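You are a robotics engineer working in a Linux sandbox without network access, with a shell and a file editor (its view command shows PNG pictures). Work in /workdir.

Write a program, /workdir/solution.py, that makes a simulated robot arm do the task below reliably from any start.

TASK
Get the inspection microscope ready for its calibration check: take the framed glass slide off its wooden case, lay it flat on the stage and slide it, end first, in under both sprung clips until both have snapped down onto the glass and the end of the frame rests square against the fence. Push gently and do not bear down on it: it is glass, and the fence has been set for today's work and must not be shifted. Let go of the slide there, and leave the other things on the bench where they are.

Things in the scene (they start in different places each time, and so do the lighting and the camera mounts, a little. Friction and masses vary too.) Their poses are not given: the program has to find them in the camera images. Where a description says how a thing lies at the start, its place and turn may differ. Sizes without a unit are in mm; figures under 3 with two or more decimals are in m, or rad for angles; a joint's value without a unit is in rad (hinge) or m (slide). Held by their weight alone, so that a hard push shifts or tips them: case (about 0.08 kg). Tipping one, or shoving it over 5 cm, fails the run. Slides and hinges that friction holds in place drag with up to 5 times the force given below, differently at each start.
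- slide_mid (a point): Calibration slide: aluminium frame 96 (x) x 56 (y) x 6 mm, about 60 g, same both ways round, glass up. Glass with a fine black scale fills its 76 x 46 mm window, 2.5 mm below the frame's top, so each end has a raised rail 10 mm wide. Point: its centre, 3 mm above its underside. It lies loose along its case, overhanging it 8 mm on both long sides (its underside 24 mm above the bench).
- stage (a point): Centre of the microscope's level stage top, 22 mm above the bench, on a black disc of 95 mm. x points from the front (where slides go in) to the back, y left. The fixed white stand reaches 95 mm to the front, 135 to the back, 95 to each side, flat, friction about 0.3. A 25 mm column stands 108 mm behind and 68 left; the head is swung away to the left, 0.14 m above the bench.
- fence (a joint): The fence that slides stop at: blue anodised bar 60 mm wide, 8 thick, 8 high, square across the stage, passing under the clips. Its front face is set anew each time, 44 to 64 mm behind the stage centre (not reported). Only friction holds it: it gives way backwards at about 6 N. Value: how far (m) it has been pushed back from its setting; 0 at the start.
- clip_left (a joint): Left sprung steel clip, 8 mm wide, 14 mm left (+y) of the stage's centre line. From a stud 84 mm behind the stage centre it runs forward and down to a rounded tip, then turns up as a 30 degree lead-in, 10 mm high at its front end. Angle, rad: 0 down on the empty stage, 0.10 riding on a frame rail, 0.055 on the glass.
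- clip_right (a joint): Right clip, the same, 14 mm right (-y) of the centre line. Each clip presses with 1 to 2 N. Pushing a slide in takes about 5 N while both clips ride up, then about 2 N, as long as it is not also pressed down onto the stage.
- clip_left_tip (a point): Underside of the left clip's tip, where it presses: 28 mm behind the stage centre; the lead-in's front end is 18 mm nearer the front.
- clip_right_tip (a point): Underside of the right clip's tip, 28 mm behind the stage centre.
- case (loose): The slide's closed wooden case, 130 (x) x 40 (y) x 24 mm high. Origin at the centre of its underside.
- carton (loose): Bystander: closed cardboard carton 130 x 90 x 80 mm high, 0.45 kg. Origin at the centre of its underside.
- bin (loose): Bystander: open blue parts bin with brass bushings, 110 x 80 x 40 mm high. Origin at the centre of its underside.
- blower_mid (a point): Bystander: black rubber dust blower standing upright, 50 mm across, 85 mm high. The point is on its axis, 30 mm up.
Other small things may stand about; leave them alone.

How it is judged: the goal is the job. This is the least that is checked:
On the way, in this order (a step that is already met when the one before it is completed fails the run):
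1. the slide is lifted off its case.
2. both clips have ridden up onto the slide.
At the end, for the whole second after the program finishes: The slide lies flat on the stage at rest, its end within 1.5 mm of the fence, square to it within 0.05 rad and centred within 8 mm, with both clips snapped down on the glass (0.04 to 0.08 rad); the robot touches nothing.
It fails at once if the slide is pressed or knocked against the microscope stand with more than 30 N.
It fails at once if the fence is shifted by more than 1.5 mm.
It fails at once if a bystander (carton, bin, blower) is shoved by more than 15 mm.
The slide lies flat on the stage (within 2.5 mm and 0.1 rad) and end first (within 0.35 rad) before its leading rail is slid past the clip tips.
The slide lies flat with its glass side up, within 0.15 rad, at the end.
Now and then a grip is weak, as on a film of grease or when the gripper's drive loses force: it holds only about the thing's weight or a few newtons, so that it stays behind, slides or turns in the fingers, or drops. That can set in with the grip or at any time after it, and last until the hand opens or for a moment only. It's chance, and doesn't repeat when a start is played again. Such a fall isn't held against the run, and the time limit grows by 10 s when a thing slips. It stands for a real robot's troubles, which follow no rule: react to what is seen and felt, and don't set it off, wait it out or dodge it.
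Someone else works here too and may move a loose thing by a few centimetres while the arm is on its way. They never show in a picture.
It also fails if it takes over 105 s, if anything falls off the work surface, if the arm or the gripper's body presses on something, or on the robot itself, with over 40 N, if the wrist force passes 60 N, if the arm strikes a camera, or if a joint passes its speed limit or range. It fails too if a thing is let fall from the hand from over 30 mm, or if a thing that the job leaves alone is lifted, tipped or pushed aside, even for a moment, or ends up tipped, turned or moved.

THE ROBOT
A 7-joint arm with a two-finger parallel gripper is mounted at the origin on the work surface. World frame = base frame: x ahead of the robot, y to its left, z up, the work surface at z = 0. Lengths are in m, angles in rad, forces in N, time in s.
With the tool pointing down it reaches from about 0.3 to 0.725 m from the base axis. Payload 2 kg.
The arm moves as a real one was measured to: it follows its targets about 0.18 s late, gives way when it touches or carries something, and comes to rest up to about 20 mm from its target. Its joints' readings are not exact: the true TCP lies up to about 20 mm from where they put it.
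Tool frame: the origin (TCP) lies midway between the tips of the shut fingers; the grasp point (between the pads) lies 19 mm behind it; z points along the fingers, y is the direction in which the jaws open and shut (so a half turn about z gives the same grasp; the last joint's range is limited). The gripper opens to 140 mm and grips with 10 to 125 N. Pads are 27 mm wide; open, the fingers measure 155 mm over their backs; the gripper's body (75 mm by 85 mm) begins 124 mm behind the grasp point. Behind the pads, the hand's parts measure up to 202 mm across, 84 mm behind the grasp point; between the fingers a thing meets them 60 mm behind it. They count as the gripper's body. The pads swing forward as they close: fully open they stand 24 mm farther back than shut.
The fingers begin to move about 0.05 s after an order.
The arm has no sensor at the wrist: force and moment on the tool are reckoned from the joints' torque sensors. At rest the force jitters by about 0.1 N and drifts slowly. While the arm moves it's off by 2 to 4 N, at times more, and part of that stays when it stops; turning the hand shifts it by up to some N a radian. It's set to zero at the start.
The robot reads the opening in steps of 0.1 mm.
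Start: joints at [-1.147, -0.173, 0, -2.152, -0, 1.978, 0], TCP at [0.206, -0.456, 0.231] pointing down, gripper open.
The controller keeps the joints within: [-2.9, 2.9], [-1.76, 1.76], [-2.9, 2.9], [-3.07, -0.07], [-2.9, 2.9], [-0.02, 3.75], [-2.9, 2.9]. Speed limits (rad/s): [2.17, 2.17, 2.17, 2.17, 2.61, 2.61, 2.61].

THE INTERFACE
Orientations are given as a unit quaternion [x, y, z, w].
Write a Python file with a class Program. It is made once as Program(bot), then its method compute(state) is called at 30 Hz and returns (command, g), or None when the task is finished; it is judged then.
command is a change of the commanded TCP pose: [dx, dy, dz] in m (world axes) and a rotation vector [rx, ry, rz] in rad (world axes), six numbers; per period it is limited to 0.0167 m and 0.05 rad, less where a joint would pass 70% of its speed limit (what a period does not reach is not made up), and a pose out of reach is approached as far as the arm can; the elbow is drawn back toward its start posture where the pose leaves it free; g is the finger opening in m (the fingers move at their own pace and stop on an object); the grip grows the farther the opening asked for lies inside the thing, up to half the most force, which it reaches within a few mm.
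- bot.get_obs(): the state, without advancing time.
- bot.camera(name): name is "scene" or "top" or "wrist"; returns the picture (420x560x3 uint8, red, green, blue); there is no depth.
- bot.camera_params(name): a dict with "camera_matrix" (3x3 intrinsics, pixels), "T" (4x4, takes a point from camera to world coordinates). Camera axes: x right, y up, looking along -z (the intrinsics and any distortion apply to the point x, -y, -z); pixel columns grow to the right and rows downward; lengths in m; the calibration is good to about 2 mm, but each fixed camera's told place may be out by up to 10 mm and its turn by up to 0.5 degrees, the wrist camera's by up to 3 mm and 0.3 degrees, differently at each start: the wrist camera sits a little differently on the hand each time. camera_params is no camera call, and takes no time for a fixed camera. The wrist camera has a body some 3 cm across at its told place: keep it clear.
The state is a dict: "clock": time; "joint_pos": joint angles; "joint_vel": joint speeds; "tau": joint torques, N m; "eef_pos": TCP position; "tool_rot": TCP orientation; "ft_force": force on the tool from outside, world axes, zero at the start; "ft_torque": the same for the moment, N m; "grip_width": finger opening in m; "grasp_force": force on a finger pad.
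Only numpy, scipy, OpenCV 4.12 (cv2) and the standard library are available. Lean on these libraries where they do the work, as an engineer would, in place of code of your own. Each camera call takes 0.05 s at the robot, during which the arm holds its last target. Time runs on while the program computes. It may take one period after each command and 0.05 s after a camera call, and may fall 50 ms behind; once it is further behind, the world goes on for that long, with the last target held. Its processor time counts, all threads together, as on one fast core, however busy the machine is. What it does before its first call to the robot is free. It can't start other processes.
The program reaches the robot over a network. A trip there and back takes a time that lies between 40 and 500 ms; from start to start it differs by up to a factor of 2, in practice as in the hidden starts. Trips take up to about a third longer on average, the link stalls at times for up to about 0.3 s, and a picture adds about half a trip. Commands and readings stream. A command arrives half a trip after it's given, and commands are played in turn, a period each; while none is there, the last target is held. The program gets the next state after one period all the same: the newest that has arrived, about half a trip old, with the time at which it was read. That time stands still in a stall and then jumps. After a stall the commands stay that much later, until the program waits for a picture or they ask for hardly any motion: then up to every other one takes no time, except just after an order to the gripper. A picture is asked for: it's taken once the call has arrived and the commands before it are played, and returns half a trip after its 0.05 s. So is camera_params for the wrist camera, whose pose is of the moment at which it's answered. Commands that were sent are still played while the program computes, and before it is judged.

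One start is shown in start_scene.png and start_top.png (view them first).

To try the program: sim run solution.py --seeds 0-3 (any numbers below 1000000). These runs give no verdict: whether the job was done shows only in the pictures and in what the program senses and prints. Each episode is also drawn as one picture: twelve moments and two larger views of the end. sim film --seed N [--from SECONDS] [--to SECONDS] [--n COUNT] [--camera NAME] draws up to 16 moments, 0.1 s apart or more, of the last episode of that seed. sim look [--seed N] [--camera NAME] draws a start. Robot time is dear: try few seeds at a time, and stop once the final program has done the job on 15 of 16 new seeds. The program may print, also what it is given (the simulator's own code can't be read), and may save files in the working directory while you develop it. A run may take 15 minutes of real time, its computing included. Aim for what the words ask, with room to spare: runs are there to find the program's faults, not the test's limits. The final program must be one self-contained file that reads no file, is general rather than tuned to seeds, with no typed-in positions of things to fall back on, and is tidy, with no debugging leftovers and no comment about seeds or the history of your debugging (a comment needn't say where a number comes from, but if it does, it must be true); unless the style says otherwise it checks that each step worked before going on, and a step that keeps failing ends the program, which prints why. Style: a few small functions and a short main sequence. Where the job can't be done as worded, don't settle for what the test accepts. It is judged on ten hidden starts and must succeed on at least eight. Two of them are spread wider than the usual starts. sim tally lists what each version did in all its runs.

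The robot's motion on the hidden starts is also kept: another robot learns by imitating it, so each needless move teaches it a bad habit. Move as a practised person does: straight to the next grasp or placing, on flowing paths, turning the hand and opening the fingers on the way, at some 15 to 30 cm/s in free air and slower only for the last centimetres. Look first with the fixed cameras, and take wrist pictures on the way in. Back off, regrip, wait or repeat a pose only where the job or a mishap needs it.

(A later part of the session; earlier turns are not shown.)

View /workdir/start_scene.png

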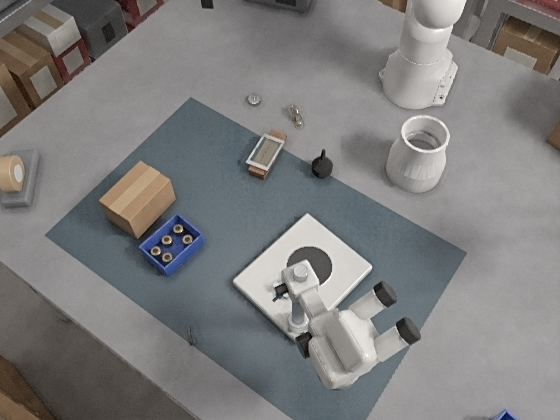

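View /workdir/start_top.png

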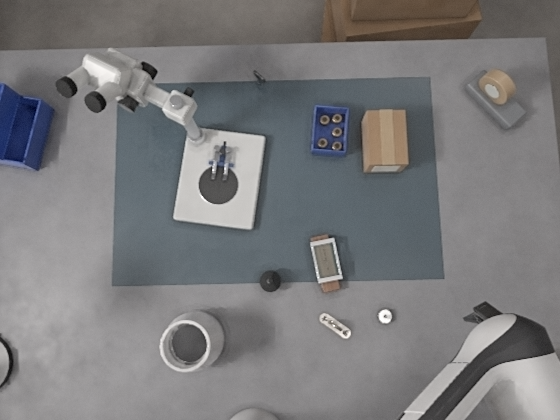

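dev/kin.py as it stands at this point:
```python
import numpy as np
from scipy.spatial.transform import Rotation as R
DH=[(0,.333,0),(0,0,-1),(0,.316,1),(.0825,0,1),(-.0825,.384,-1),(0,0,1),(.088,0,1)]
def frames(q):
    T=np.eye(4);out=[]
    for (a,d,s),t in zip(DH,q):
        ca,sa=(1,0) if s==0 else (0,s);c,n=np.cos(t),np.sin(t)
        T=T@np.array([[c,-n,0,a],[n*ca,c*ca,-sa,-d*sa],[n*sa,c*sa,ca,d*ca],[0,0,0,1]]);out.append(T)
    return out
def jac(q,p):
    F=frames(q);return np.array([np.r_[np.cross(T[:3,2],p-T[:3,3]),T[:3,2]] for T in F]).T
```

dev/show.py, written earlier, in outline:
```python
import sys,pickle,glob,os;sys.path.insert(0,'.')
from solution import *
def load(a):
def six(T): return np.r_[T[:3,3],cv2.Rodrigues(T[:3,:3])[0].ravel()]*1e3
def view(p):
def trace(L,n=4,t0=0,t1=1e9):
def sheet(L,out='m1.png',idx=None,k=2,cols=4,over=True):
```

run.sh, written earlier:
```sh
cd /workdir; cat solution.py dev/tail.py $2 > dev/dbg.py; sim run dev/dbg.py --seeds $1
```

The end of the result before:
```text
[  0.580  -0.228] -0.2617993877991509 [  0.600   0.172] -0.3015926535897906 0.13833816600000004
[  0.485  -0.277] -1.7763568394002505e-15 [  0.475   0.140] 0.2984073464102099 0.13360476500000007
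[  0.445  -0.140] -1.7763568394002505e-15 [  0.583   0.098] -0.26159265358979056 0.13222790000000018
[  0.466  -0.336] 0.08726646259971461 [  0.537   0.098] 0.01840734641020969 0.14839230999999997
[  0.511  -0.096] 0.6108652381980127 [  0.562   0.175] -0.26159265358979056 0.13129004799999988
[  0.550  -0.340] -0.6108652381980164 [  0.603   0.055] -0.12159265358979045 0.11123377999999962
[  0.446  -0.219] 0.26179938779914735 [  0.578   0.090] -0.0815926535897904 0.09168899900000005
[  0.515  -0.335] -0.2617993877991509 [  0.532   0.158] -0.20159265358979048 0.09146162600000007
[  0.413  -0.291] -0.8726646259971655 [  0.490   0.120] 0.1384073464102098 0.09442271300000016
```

```bash
cd /workdir; sh dev/run.sh 0; python3 dev/show.py -1 4
```

View /workdir/m1.png

```text
seed 0: ran (16.9 s, 0.06 s of it while the program computed)
  peaks (forces smoothed over 0.04 s; joint_speed as a share of its limit): {'wrist_N': 9.2, 'joint_speed': 0.25}
  printed:
    contact 0.005473248428737144
    Stopped: the fence cannot be seen
    /workdir/data/run_2185186.pkl trip 0.38
seed 0 drawn, picture: /workdir/pics/film_4_0.png
1 run
 0.00 [499.8  -0.4 228.7] e [  0.0   0.0   0.0   0.0   0.0   0.0] c [  0.0   0.1  -0.1] F [  0.0   0.0   0.0] 139.9 0 move
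 1.09 [499.7  -9.5 228.7] e [  0.0  -0.0   0.0  -0.0  -0.0   0.0] c [  0.2   1.3  -1.0] F [  0.2  -0.0  -0.0] 139.9 0 move
 1.19 [498.9 -29.4 228.7] e [ -0.0  -0.0  -0.0  -0.0   0.0   0.0] c [  0.1   2.5  -1.1] F [  0.2  -0.1  -0.0] 139.9 0 move
 1.32 [496.3 -58.4 228.7] e [  0.0  -0.0  -0.0   0.0   0.0  -0.0] c [  0.3   2.9  -1.1] F [  0.3  -0.1  -0.0] 139.9 0 move
 1.46 [490.4 -93.6 228.2] e [ -0.3   0.6  -0.4   0.2   1.0   1.8] c [  0.5   3.0  -1.1] F [  0.5  -0.5   0.3] 139.9 0 move
 1.61 [482.6 -125.3 224.3] e [  0.5   2.9  -2.2  -1.0   0.9  13.7] c [  0.7   3.0  -1.1] F [ -0.9  -1.3  -0.8] 139.9 0 move
 1.76 [475.7 -146.8 217.1] e [  3.6   9.9  -4.8  -1.9  -1.0  30.2] c [  1.2   2.9  -1.3] F [ -1.1   0.5  -2.8] 139.9 0 move
 1.88 [465.8 -172.9 211.5] e [  3.4   7.2  -3.6  -3.6  -1.1  17.8] c [  2.7   2.3  -2.6] F [ -1.5  -0.4  -1.7] 139.9 0 move
 2.01 [457.6 -193.3 204.9] e [  2.7   5.2  -1.6  -5.2  -4.4  13.6] c [  3.2   1.9  -3.0] F [ -3.0  -1.4  -1.4] 139.9 0 move
 2.12 [451.1 -211.5 197.9] e [ -0.0   1.4   1.2  -7.9  -7.1   1.5] c [  3.4   1.7  -3.2] F [ -3.2  -1.5  -2.6] 139.9 0 move
 2.26 [451.7 -221.4 187.6] e [ -0.3   2.5   1.8 -10.7  -8.0   1.0] c [  5.9   0.7  -1.1] F [ -3.6  -1.5   0.0] 139.9 0 move
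 2.41 [459.7 -224.0 171.6] e [  1.7   8.3  -2.6 -10.0  -9.2  12.2] c [  5.6  -2.0  -0.5] F [ -3.4  -1.0  -1.6] 139.9 0 move
 2.53 [476.4 -208.7 158.2] e [ -2.2   8.6  -4.2  -4.4 -10.6   3.4] c [  5.4  -3.0  -0.4] F [ -3.9  -1.2  -0.1] 139.9 0 move
 2.67 [503.1 -177.0 147.3] e [ -4.0  10.6  -3.5   5.4 -10.9   0.3] c [  5.6  -3.1  -0.5] F [ -3.9  -0.2  -1.5] 139.9 0 move
 2.80 [529.4 -150.3 139.1] e [ -4.9   9.0  -0.6   7.9  -6.9  -0.8] c [  5.8  -2.8  -0.6] F [ -3.3  -1.8  -0.9] 139.9 0 move
 2.96 [557.9 -123.3 128.6] e [ -1.4   9.9  -1.0   4.4  -0.6   4.0] c [  6.1  -2.5  -0.7] F [ -3.0  -1.0   0.5] 139.9 0 move
-- picture 0
 3.59 [618.9 -68.1 100.8] e [ -0.3   3.2  -4.2   9.5   0.2   5.3] c [  3.5  -2.5   0.3] F [ -5.8  -0.3  -0.7] 139.9 0 move
 3.73 [619.2 -75.7 101.4] e [  0.7   1.2  -3.6   8.6  -1.6   2.5] c [  4.6  -2.9  -0.2] F [ -5.3  -1.1  -1.6] 139.9 0 move
 3.83 [618.5 -85.0 101.9] e [  1.1   0.4  -3.1   8.2  -2.6   1.5] c [  2.3  -3.1  -1.3] F [ -5.1  -1.2  -1.5] 139.9 0 move
 3.98 [617.4 -94.2 102.0] e [  1.3   0.1  -3.0   7.8  -3.0   1.1] c [  1.4  -3.0  -1.9] F [ -5.1  -0.7  -1.5] 109.3 0 move
 4.12 [615.8 -99.8  99.8] e [ -0.1  -1.7  -3.9   5.0   0.8  -2.2] c [  1.2  -3.0  -2.2] F [ -4.3  -0.7  -0.2] 78.4 0 move
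 4.26 [618.4 -104.3  90.8] e [  0.4  -1.9  -3.0   2.6  -2.3  -4.0] c [  1.1  -2.8  -2.3] F [ -1.7  -1.2   0.4] 78.0 0 hold
 4.38 [620.3 -108.1  75.6] e [  0.4  -1.5  -2.1   3.2  -5.6  -4.3] c [  1.1  -2.6  -2.3] F [ -4.4  -1.8  -1.2] 78.0 0 hold
 4.53 [619.8 -110.5  52.9] e [ -1.2  -1.7  -7.5   6.0  -2.6  -5.3] c [  2.2  -2.5  -1.9] F [ -3.6  -2.2   0.2] 78.0 0 hold
-- picture 1
 5.13 [619.7 -109.9  37.7] e [ -1.5  -0.6  -6.3  -1.2   2.7   0.2] c [  0.2   0.9   1.6] F [ -4.6  -1.8  -0.7] 78.0 0 move
 5.25 [619.7 -109.8  37.6] e [ -1.6  -0.8  -6.3  -1.4   2.7   0.1] c [ -0.4   1.9   2.5] F [ -4.8  -2.1  -0.6] 78.0 0 move
 5.37 [619.7 -109.8  37.6] e [ -1.6  -1.0  -6.3  -1.5   2.8  -0.2] c [  0.9   1.4   0.5] F [ -4.7  -1.7  -0.7] 78.0 0 move
 5.54 [619.7 -109.7  37.7] e [ -1.6  -1.0  -6.3  -1.6   2.7  -0.3] c [  1.6  -0.2  -0.3] F [ -4.6  -1.8  -0.7] 78.0 0 move
 5.67 [619.7 -109.5  37.5] e [ -1.5  -0.9  -5.5  -0.5   2.9  -2.3] c [  1.9  -1.1  -0.4] F [ -4.4  -1.8  -0.7] 78.0 0 move
 5.80 [619.3 -109.9  37.0] e [ -1.4  -1.3  -2.8  -1.4   3.6  -4.1] c [  2.2  -1.2  -0.3] F [ -4.6  -1.5  -0.7] 78.0 0 hold
 5.94 [619.1 -110.9  34.0] e [ -1.0  -2.2  -1.3  -5.7   0.9  -3.3] c [  2.6   1.5   0.0] F [ -3.4  -2.0  -1.0] 78.0 0 hold
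 6.06 [618.5 -111.4  29.9] e [ -0.9  -2.7  -0.7  -8.4  -0.0  -2.4] c [  3.7   3.1   0.4] F [ -4.0  -0.7  -1.1] 78.0 0 hold
 6.20 [618.0 -111.6  26.5] e [ -0.8  -2.9  -0.9 -10.6   0.4  -1.6] c [  4.8   3.7   1.4] F [ -3.3  -0.6  -1.6] 78.0 0 hold
 6.33 [618.3 -110.9  25.9] e [ -0.5  -2.2  -0.6  -9.3   0.1  -2.3] c [  3.4   4.2   2.5] F [ -3.5  -0.4  -1.4] 78.0 0 hold
 6.47 [618.6 -108.8  26.0] e [ -0.1  -0.1  -0.6  -1.6  -1.2  -1.3] c [  2.9   4.2   3.0] F [ -3.6  -1.0  -1.0] 78.0 0 hold
 6.59 [618.8 -107.4  26.0] e [  0.1   1.3  -0.6   4.2  -1.9   0.3] c [  2.2   1.2   3.3] F [ -3.7  -1.1  -0.8] 78.0 0 hold
 6.73 [618.9 -107.1  26.0] e [  0.2   1.6  -0.5   7.5  -2.4   1.0] c [  1.8  -0.3   3.6] F [ -3.7  -0.8  -1.0] 78.0 0 hold
 6.88 [619.5 -107.1  26.3] e [  0.7   1.6  -0.2   8.6  -3.5   1.3] c [  1.2  -0.9   3.8] F [ -4.5  -0.4  -1.4] 78.0 0 hold
 7.00 [619.8 -108.0  26.6] e [  1.1   0.7   0.1   5.7  -3.7   1.4] c [ -0.2  -1.0   3.9] F [ -4.8  -0.5  -1.3] 78.0 0 hold
 7.14 [619.8 -109.3  26.6] e [  1.1  -0.6   0.1   0.6  -3.0   1.8] c [ -2.0  -0.4   4.0] F [ -4.9  -0.1  -1.1] 70.1 0 hold
 7.28 [621.2 -110.0  28.4] e [  2.4  -1.4   1.9  -3.2  -4.8   2.5] c [ -3.6   2.4   4.0] F [ -2.8  -0.2  -1.9] 52.2 63 move
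 7.39 [621.3 -109.1  28.1] e [  2.3  -1.8   1.6  -5.2  -4.1   2.9] c [ -4.7   4.1   4.3] F [ -3.5  -0.7  -2.6] 52.2 63 move
 7.53 [621.4 -107.2  27.7] e [  2.1  -2.2   1.2  -7.1  -3.1   3.2] c [ -4.2   4.7   4.4] F [ -2.8  -0.6  -2.7] 52.2 63 move
 7.67 [621.9 -103.9  27.7] e [  2.0  -2.1   1.1  -7.1  -3.0   3.0] c [ -5.6   4.7   3.8] F [ -2.6  -0.3  -2.8] 52.2 63 move
 7.77 [622.7 -99.0  27.7] e [  2.2  -1.2   0.8  -3.8  -3.5  -0.2] c [ -6.1   4.5   3.4] F [ -2.4  -0.0  -3.2] 52.2 63 move
 7.92 [623.0 -92.4  32.2] e [  1.8   0.6  -2.1   1.8  -3.6  -4.0] c [ -6.4   4.2   3.0] F [ -1.9  -1.1  -4.7] 52.2 63 move
 8.06 [621.7 -82.8  47.2] e [  0.6   2.6  -3.3   4.0  -1.3  -1.1] c [ -6.7   1.5   2.7] F [ -2.4  -1.4  -3.1] 52.2 63 move
 8.21 [620.0 -63.5  74.5] e [  1.1   7.5   2.1   2.6  -2.0  -2.5] c [ -6.9   0.3   2.3] F [ -4.3  -3.9  -0.9] 52.2 63 move
 8.34 [616.9 -32.7  99.3] e [  3.9  13.0   4.7   1.7  -5.7  -4.0] c [ -6.8  -0.5   1.9] F [ -3.0  -4.3   0.3] 52.2 63 move
 8.47 [607.8   9.4 115.9] e [  4.5  20.1   4.4   2.4  -7.8  -3.1] c [ -2.9  -1.1   1.1] F [ -1.7  -2.8  -1.2] 52.2 63 move
 8.60 [594.5  54.2 123.8] e [  3.6  23.8   1.3   3.6  -7.0  -0.8] c [ -1.5  -1.4   0.7] F [ -2.2  -3.5  -2.3] 52.2 63 move
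 8.73 [577.2 102.1 126.5] e [  0.6  27.6  -1.7   4.7  -4.2   0.3] c [ -0.9  -1.6   0.5] F [ -2.2  -1.0  -1.6] 52.2 63 move
 8.84 [561.4 140.1 126.3] e [  0.3  20.8  -3.9   4.7   0.0   1.6] c [ -0.5  -1.8   0.4] F [ -3.7  -1.4  -1.1] 52.2 63 move
 9.00 [539.7 187.8 124.6] e [ -6.5  27.3  -4.9   2.7   6.1  -1.1] c [  0.2  -1.7  -0.3] F [ -4.1  -2.9  -0.7] 52.2 63 move
 9.12 [523.6 222.7 122.8] e [ -7.9  22.1  -4.8  -1.1   7.9  -0.8] c [  1.6  -0.9  -2.0] F [ -3.4  -1.3  -1.4] 52.2 63 move
 9.27 [506.7 258.5 121.7] e [-11.0  20.1  -2.8  -4.4   4.0  -1.0] c [  4.6   1.0  -1.3] F [ -4.2  -0.9   0.6] 52.2 63 move
 9.38 [495.4 282.8 119.8] e [ -9.8  10.0  -0.3  -6.0  -1.2   2.9] c [  5.8   2.2  -0.9] F [ -2.8  -0.7  -1.8] 52.2 63 move
-- picture 2
 9.97 [474.0 341.3  80.1] e [ -5.7  -1.6  -4.9  -6.1  10.4   2.6] c [  6.4   2.6  -0.7] F [ -3.4  -3.4   0.2] 52.2 63 move
10.12 [476.8 340.3  79.7] e [ -3.2  -2.3  -5.3  -5.6   9.9  -0.9] c [  6.0   1.9  -1.0] F [ -3.8  -1.8  -0.1] 52.2 63 move
10.25 [478.1 340.4  80.6] e [ -2.1  -1.8  -4.4  -4.4   8.1  -1.3] c [  4.2   0.3  -1.5] F [ -3.4  -2.0  -0.6] 52.2 63 move
10.36 [478.8 339.9  80.7] e [ -1.8  -1.8  -4.3  -4.3   7.6  -1.6] c [  3.5  -0.4  -1.9] F [ -3.5  -2.4  -0.1] 52.2 63 move
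10.53 [482.5 339.3  77.1] e [  1.5  -2.0  -6.7  -1.7   2.7  -5.2] c [  3.2  -0.6  -2.1] F [ -4.5  -1.4  -0.4] 52.2 63 move
10.66 [486.8 338.2  67.3] e [  3.2  -1.4  -8.2   2.0  -2.4  -5.3] c [  3.0  -0.7  -2.2] F [ -2.0  -1.8   0.1] 52.2 63 hold
10.75 [488.5 336.3  57.1] e [  1.7  -1.1  -5.3   3.2  -3.2  -5.0] c [  2.8  -0.7  -2.3] F [ -4.0  -1.4  -0.2] 52.2 63 hold
10.91 [489.2 333.5  38.4] e [  0.1  -2.3  -9.4   2.2  -1.1  -6.0] c [  4.7   1.2  -1.6] F [ -3.4  -0.8  -1.5] 52.2 63 hold
-- picture 3
11.49 [489.5 333.7  26.7] e [ -0.6  -1.5  -4.6  -4.2  -3.4  -2.4] c [  0.2   1.5   1.8] F [ -5.7  -3.1  -0.2] 52.2 65 move
11.63 [489.5 333.8  26.7] e [ -0.6  -1.5  -4.6  -4.2  -3.4  -2.4] c [ -2.1   1.1   2.9] F [ -5.8  -3.1  -0.1] 52.2 65 move
11.78 [489.5 333.8  26.7] e [ -0.6  -1.5  -4.6  -4.2  -3.5  -2.4] c [ -2.6   1.4   2.7] F [ -5.5  -2.8  -0.8] 52.2 65 move
11.87 [489.5 333.9  26.7] e [ -0.6  -1.5  -4.6  -4.2  -3.5  -2.4] c [ -2.2   2.0   2.6] F [ -5.3  -2.7  -1.6] 52.2 64 
12.04 [489.5 333.8  26.7] e [ -0.4  -1.4  -4.0  -3.2  -2.5  -0.9] c [ -1.8   2.5   2.5] F [ -4.5  -2.7  -2.1] 52.2 64 
12.17 [489.4 333.8  26.6] e [  0.4  -0.9  -2.2  -1.5  -0.4   0.4] c [ -1.2   2.7   2.2] F [ -3.8  -2.4  -1.4] 52.2 65 
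12.31 [489.5 333.8  26.6] e [  1.3  -0.4  -0.3  -0.0   0.9   1.5] c [  0.3   1.7   1.6] F [ -4.8  -2.7  -0.1] 52.2 65 
12.44 [489.5 333.8  26.6] e [  1.5  -0.3   0.4   0.4   1.2   1.6] c [  1.3   1.2   0.8] F [ -5.1  -2.7   0.4] 52.2 66 
12.57 [489.5 333.8  26.5] e [  1.5  -0.3   1.0   0.1   1.0   0.9] c [  1.7   1.1   0.2] F [ -5.4  -2.6   1.2] 52.2 66 
12.70 [489.5 333.8  26.6] e [  1.6  -0.3   1.5  -2.0  -0.6   2.0] c [  0.8   2.3  -0.1] F [ -5.7  -2.6   1.8] 52.2 67 
-- picture 4
13.28 [489.6 333.8  26.7] e [  1.7  -0.2   3.9  -7.4  -4.6   4.3] c [ -1.9   2.6  -0.3] F [ -5.9  -3.2   4.2] 52.2 68 move
13.41 [489.6 333.8  26.7] e [  1.7  -0.2   3.9  -7.2  -4.5   4.1] c [ -1.1   4.1  -0.8] F [ -6.1  -3.3   4.3] 52.2 68 move
13.54 [489.6 333.9  26.8] e [  1.6  -0.1   4.0  -6.8  -4.3   3.5] c [ -0.8   4.6  -1.6] F [ -5.5  -3.2   2.4] 52.2 67 move
13.68 [489.4 333.9  26.7] e [  1.5  -0.1   3.9  -4.4  -2.4  -1.3] c [ -0.9   4.4  -2.0] F [ -4.8  -3.9   2.0] 52.2 67 move
13.82 [489.4 333.9  26.7] e [  1.1  -0.2  -0.0  -1.7  -0.2  -1.5] c [ -0.8   3.9  -2.2] F [ -3.9  -3.1   0.6] 52.2 66 move
13.95 [489.5 333.8  26.7] e [ -0.4  -0.2  -0.0   1.4   2.0  -0.7] c [  0.3   2.3  -2.2] F [ -5.1  -2.2   0.1] 52.2 65 move
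14.05 [489.8 333.9  26.7] e [ -2.6  -0.2   0.0   3.3   2.9  -1.1] c [  1.2   1.3  -2.2] F [ -6.0  -1.9   0.7] 52.2 65 move
14.22 [493.2 334.3  26.8] e [ -2.5   0.3   0.1   5.8   1.8  -1.5] c [  1.7   1.0  -2.2] F [ -6.7  -1.9   1.4] 52.2 65 move
14.32 [496.5 334.2  26.8] e [ -2.9   0.2   0.1   5.5   0.9  -1.0] c [  2.0   0.9  -2.2] F [ -8.3  -1.4   3.1] 52.2 67 move
14.48 [498.0 334.0  26.8] e [ -5.5   0.0   0.0   0.5   5.8   0.8] c [  2.3   0.7  -2.2] F [-10.2  -2.3   5.8] 52.2 68 move
14.61 [499.2 334.0  26.8] e [ -8.3  -0.0   0.1  -2.6   9.1   5.2] c [  2.6   0.6  -2.2] F [-11.5  -3.1   7.0] 52.2 69 move
14.74 [500.4 333.9  27.0] e [-10.9  -0.1   0.3  -5.1  12.3   8.7] c [  3.1   0.5  -2.2] F [ -9.0  -2.2   0.1] 52.2 65 hold
14.86 [502.2 333.8  27.0] e [-12.6  -0.2   0.2  -6.3  13.9   9.8] c [  5.8   2.2  -2.7] F [-12.0  -2.6   6.5] 52.2 68 hold
15.01 [503.7 333.6  27.1] e [-13.8  -0.3   0.3  -7.4  15.8  10.3] c [  7.4   2.9  -2.9] F [-11.2  -1.9   4.1] 52.2 66 hold
-1 82 [  0.1  -0.0  -4.5  -1.5  -0.1  -1.9] 0.88 d [  0.1  -0.0  -4.5  -1.5  -0.1  -1.9]
0 258 [582.7 -241.3  32.2  -4.3 -10.2 -218.4] 1.00 d [  1.0   0.7   5.2  -2.9 -10.7  43.4]
0 258 [582.7 -241.3  32.2  -4.2 -10.4 -218.3] 1.00 d [ -0.0   0.2   5.2  -3.3 -10.7 -43.8]
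1 258 [580.2 -240.8  30.8  -5.4 -10.3 -219.5] 0.98 d [ -2.6  -0.0  -1.4  -1.1  -0.2  -1.1]
2 175 [605.0 164.2  23.6  -0.1  -0.3 -301.7] 0.88 d [  7.2  -6.4   1.6  -0.1  -0.3  -0.1]
2 275 [605.8 164.1  23.7  -0.3  -0.9 -301.1] 0.75 d [  0.8   0.1   0.0  -0.1  -0.6   0.6]
3 275 [603.4 163.4  24.6  -0.8  -2.2 -301.4] 0.93 d [ -2.1  -1.3   1.0  -0.3  -1.3  -0.3]
5 275 [604.0 163.2  25.6  -2.2  -4.1 -301.8] 0.93 d [  0.7  -0.0   1.0  -1.1  -2.1  -0.4]
5 18 [662.7 144.9  25.9  -2.2  -4.1 -301.8] 0.00 d [  0.0   0.0   0.0   0.0   0.0   0.0]
```

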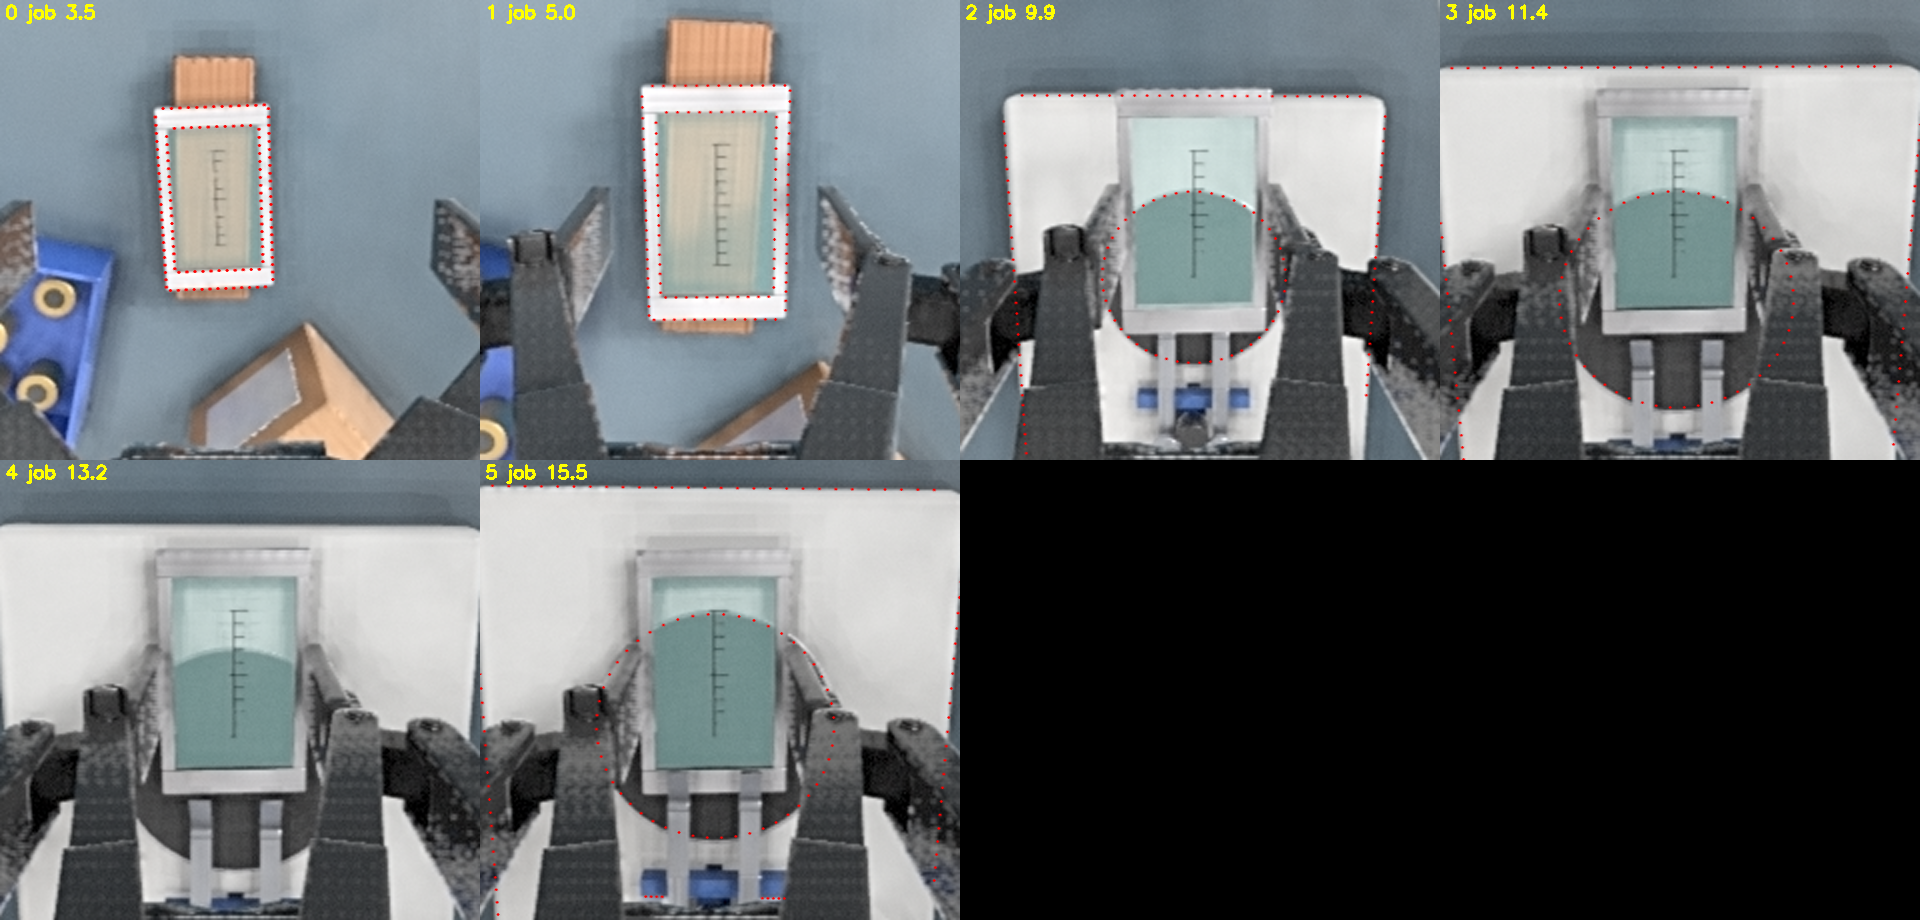

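```bash
cd /workdir; which gcc cc g++ clang; cat > dev/dyn.py <<'E'
import sys;sys.path.insert(0,'dev')
from kin import frames,jac
from show import *
MS=[4.97,.647,3.229,3.588,1.226,1.667,.7355]
COM=np.array([(.0039,.0021,-.0476),(-.0031,-.0287,.0035),(.0275,.0393,-.0665),(-.0532,.1044,.0275),(-.012,.0411,-.0384),(.0601,-.0141,-.0105),(.0105,-.0043,.0616)])
INE=np.array([(.703,.707,.009),(.008,.028,.026),(.037,.036,.011),(.026,.0196,.028),(.0355,.029,.0086),(.002,.0044,.0054),(.0125,.01,.0048)])
def mats(q):
    F=np.array(frames(q));ax=F[:,:3,2];o=F[:,:3,3];M=np.zeros((7,7))
    for i,m,c,I in list(zip(range(7),MS,COM,INE))+[(6,1.3,np.array([0,0,.17]),np.array([.005,.004,.003]))]:
        p=F[i,:3,:3]@c+o[i];Jv=np.cross(ax,p-o).T.copy();Jw=ax.T.copy();Jv[:,i+1:]=0;Jw[:,i+1:]=0;Jw=F[i,:3,:3].T@Jw
        M+=m*Jv.T@Jv+Jw.T@(I[:,None]*Jw)
    Js=[np.c_[np.cross(ax,o[6]+r*ax[6]-o),ax].T for r in(.3509,.107)]
    return M,Js[0],Js[1]
def fk(q): return frames(q)[-1]@pose(z=.3509)
Q0=np.array([-1.147,-.173,0,-2.152,0,1.978,0])
def ikstep(q,T,k):
    J=jac(q,fk(q)[:3,3]);q=q+k*(np.eye(7)-np.linalg.pinv(J)@J)@(Q0-q)
    for _ in range(2):
        H=fk(q);q=q+np.linalg.pinv(jac(q,H[:3,3]))@difference(T,H)
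    return q
def old():
    log,pics=pickle.load(open('data/p1.pkl','rb'))
    return [(st,pose(*p,Rotation.from_quat(q).as_rotvec())) for st,p,q,g in log[:615]],[p[4] for p in pics],.27
if __name__=='__main__':
    log,ks,trip=old();H0=hand_pose(log[0][0]);print(fk(Q0)[:3,3]*1e3,H0[:3,3]*1e3)
    for k in(.005,.01,.02):
        q=Q0;off=difference(fk(Q0),H0);e=[]
        for st,T in log: q=ikstep(q,displaced(T,off),k);e.append(np.r_[q[2],st['joint_pos'][2]])
        print(k,(np.array(e)[[80,130,225,280,350,450,600]]*1e3).T)
E
python3 dev/dyn.py
```

```text
[205.5 -455.5 230.8] [205.5 -455.5 228.7]
0.005 [[304.0 311.3 717.8 783.8 783.0 766.6 760.7]
 [203.1 109.4 335.7 176.0  89.6  35.5  17.9]]
0.01 [[307.8 320.4 709.7 765.8 763.1 750.0 750.8]
 [203.1 109.4 335.7 176.0  89.6  35.5  17.9]]
0.02 [[313.6 331.3 694.3 745.8 750.2 743.6 749.1]
 [203.1 109.4 335.7 176.0  89.6  35.5  17.9]]
which: no gcc in (/usr/local/sbin:/usr/local/bin:/usr/sbin:/usr/bin:/sbin:/bin)
which: no cc in (/usr/local/sbin:/usr/local/bin:/usr/sbin:/usr/bin:/sbin:/bin)
which: no g++ in (/usr/local/sbin:/usr/local/bin:/usr/sbin:/usr/bin:/sbin:/bin)
which: no clang in (/usr/local/sbin:/usr/local/bin:/usr/sbin:/usr/bin:/sbin:/bin)
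```

```bash
cd /workdir; sed -i 's|@(Q0-q)$|@((Q0-q)*[0,0,1,0,0,0,0])|; s|for k in(.005,.01,.02)|for k in(.015,.02,.03,.04)|' dev/dyn.py; python3 dev/dyn.py
```

```text
[205.5 -455.5 230.8] [205.5 -455.5 228.7]
0.015 [[206.4 141.6 393.6 283.1 167.0  78.0  26.7]
 [203.1 109.4 335.7 176.0  89.6  35.5  17.9]]
0.02 [[182.6 110.5 334.0 209.2 102.9  37.1   9.3]
 [203.1 109.4 335.7 176.0  89.6  35.5  17.9]]
0.03 [[143.2  67.4 250.5 119.2  40.4   8.5   1.5]
 [203.1 109.4 335.7 176.0  89.6  35.5  17.9]]
0.04 [[112.6  41.2 194.7  70.4  16.1   1.8   0.4]
 [203.1 109.4 335.7 176.0  89.6  35.5  17.9]]
```

```bash
cd /workdir; cat > dev/ident.py <<'E'
from dyn import *
H=1/120
def prep(log,ks,trip):
    n=len(log);clk=np.array([s['clock'] for s,_ in log]);Q=np.array([s['joint_pos'] for s,_ in log])
    off=difference(fk(Q0),hand_pose(log[0][0]));q=Q0;qd=[]
    for i,(st,T) in enumerate(log):
        J=jac(q,fk(q)[:3,3]);N=np.eye(7)-np.linalg.pinv(J)@J
        q=q+.3*N[:,2]*(Q[min(i+int((trip+.15)*30),n-1),2]-q[2]);q=ikstep(q,displaced(T,off),0);qd.append(q)
    b=sorted(set([0,1]+[k for k in ks if k<n]+[n]));t=np.zeros(n)
    for s,e in zip(b,b[1:]):
        i=np.arange(s,e);t[s:e]=np.median(clk[s:e]-i/30)+i/30
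    t[0]=t[1]-1/30
    ts=np.arange(t[0],clk[-1],H);Qi=np.array([np.interp(ts,clk,c) for c in Q.T]).T
    m=[mats(x) for x in Qi[::4]]
    return dict(t=t,qd=np.array(qd),ts=ts,Q=Qi,m=m,trip=trip,clk=clk)
names=['f']*7+['b']*7+['kq']*7+['dq']*7+['kx','kr','dx','dr','arm','delay','mass','lag']
X0=np.r_[.45,1,.4,1.5,.55,.55,.45,np.zeros(7),40,30,50,25,35,25,10,4,6,5,5,3,2,1,750,15,37,2,.15,.02,0,.02]
SC=np.r_[[.5]*7,[.3]*7,X0[14:28]*.3,200,5,15,1,.1,.05,2,.03]
def system(X,M,J,Jf):
    B=len(X);dg=lambda a:a[:,:,None]*np.eye(a.shape[1])
    A,Bm=Jf[:3].T@Jf[:3],Jf[3:].T@Jf[3:];c=lambda i:X[:,i,None,None]
    K=dg(X[:,14:21])+c(28)*A+c(29)*Bm;D=dg(X[:,21:28])+c(30)*A+c(31)*Bm;Mm=M+c(32)*np.eye(7)
    return K,D,Mm,Mm+H*D,X[:,7:14]-X[:,34,None]*Jf[2]
def integrate(X,S,q,v,qd,ext=0):
    K,D,Mm,A,b=S;rhs=(Mm@v[...,None])[...,0]+H*((K@(qd-q)[...,None])[...,0]+b+ext);v=v.copy()
    for _ in range(6):
        for j in range(7):
            r=rhs[:,j]-(A[:,j]*v).sum(1)+A[:,j,j]*v[:,j];v[:,j]=np.sign(r)*np.maximum(abs(r)-H*X[:,j],0)/A[:,j,j]
    return q+H*v,v
def simulate(X,d):
    B=len(X);q=np.tile(d['Q'][0],(B,1));v=0*q;out=[];qf=np.tile(d['qd'][0],(B,1));n=len(d['t'])
    for k,t in enumerate(d['ts']):
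        if k%4==0: M,J,Jf=d['m'][k//4];S=system(X,M,J,Jf);out.append((q-d['Q'][k])@J.T)
        tt=t-d['trip']-X[:,33];i=np.clip(np.searchsorted(d['t'],tt)-1,0,n-1);u=np.clip((tt-d['t'][i])*30,0,1)[:,None]
        qd=d['qd'][np.maximum(i-1,0)]*(1-u)+d['qd'][i]*u;qf+=(qd-qf)*(H/(H+abs(X[:,35,None])))
        q,v=integrate(X,S,q,v,qf)
    return np.array(out).transpose(1,0,2)
def fromrun(a,tmax):
    L=load(a);log=[(r['st'],r['sent']) for r in L['log'] if r['st']['clock']<tmax];ks=[p['k'] for p in L['pics']]
    trip=np.median([p['st']['clock']-L['log'][p['k']-1]['st']['clock'] for p in L['pics']])-.083
    return prep(log,ks,trip)
def weights(d):
    sp=np.array([norm(m[1][:3]@(d['Q'][min(4*k+12,len(d['Q'])-1)]-d['Q'][max(4*k-12,0)]))/.2 for k,m in enumerate(d['m'])])
    return (1/(1+sp/.04))[:,None]*np.array([1e3]*3+[250]*3)
def train(D,x,it=10):
    W=[weights(d) for d in D]
    def res(X): return np.hstack([np.arcsinh(simulate(X,d)*w).reshape(len(X),-1) for d,w in zip(D,W)]+[3*(X-X0)/SC])
    for _ in range(it):
        r=res(np.vstack([x,x+np.diag(SC*.05)]));J=(r[1:]-r[0]).T/.05
        c=np.array([x-SC*np.linalg.solve(J.T@J+l*np.eye(len(x)),J.T@r[0])*s for l in(1,10,100,1000) for s in(1,.5,2)]);c[:,:7]=abs(c[:,:7]);c[:,32]=abs(c[:,32])
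        e=(res(c)**2).mean(1);print('%.3f'%(r[0]**2).mean(),end=' ')
        if e.min()<(r[0]**2).mean(): x=c[e.argmin()]
    np.set_printoptions(formatter={'float':lambda x:'%6.2f'%x});print();print(x[:28].reshape(4,7),x[28:])
    for d,w in zip(D,W): print('rms',np.sqrt(((simulate(x[None],d)[0]*w)**2).mean(0)))
    return x
if __name__=='__main__':
    D=[prep(*old()),fromrun(2185186,10.95)];print([d['trip'] for d in D])
    for dd in(D[:1],D[1:],D): x=train(dd,X0.copy())
    np.save('data/x.npy',x)
E
time python3 dev/ident.py
```

```text
[0.27, np.float64(0.3920499999999995)]
1.103 0.207 0.115 0.078 0.073 0.071 0.071 0.071 0.071 0.071 
[[  0.79   1.11   0.25   1.07   0.73   0.80   0.46]
 [ -0.11   0.13  -0.12   0.08   0.24   0.33  -0.09]
 [ 36.51  28.84  53.94  26.72  36.77  27.52  10.56]
 [  4.34   5.89   5.11   4.63   2.94   2.14   1.04]] [446.03  13.20  42.42   1.68   0.09  -0.01   2.54   0.02]
rms [  0.26   0.30   0.18   0.25   0.24   0.22]
0.864 0.320 0.248 0.224 0.219 0.219 0.219 0.219 0.219 0.219 
[[  0.94   0.96   0.24   1.03   0.70   0.73   0.42]
 [ -0.18   0.19   0.01   0.13   0.11   0.26  -0.06]
 [ 31.46  25.25  51.77  27.78  37.39  25.97  10.31]
 [  4.42   6.36   4.94   5.42   3.00   2.20   0.98]] [455.20  12.16  48.62   1.85   0.06  -0.04   2.56   0.00]
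rms [  0.69   0.72   0.83   0.19   0.12   0.19]
1.036 0.242 0.139 0.128 0.127 0.127 0.127 0.127 0.127 0.127 
[[  0.75   1.10   0.10   1.10   0.76   0.83   0.46]
 [ -0.10   0.02  -0.13   0.17   0.26   0.36  -0.10]
 [ 36.00  27.69  54.83  27.25  39.23  29.31  10.89]
 [  4.70   5.89   4.93   5.02   2.83   2.26   0.98]] [465.22  12.60  44.38   1.72   0.08  -0.02   2.84   0.02]
rms [  0.28   0.34   0.27   0.24   0.25   0.22]
rms [  0.68   0.81   0.95   0.25   0.14   0.35]

real	1m26.681s
user	1m27.023s
sys	0m0.164s
```

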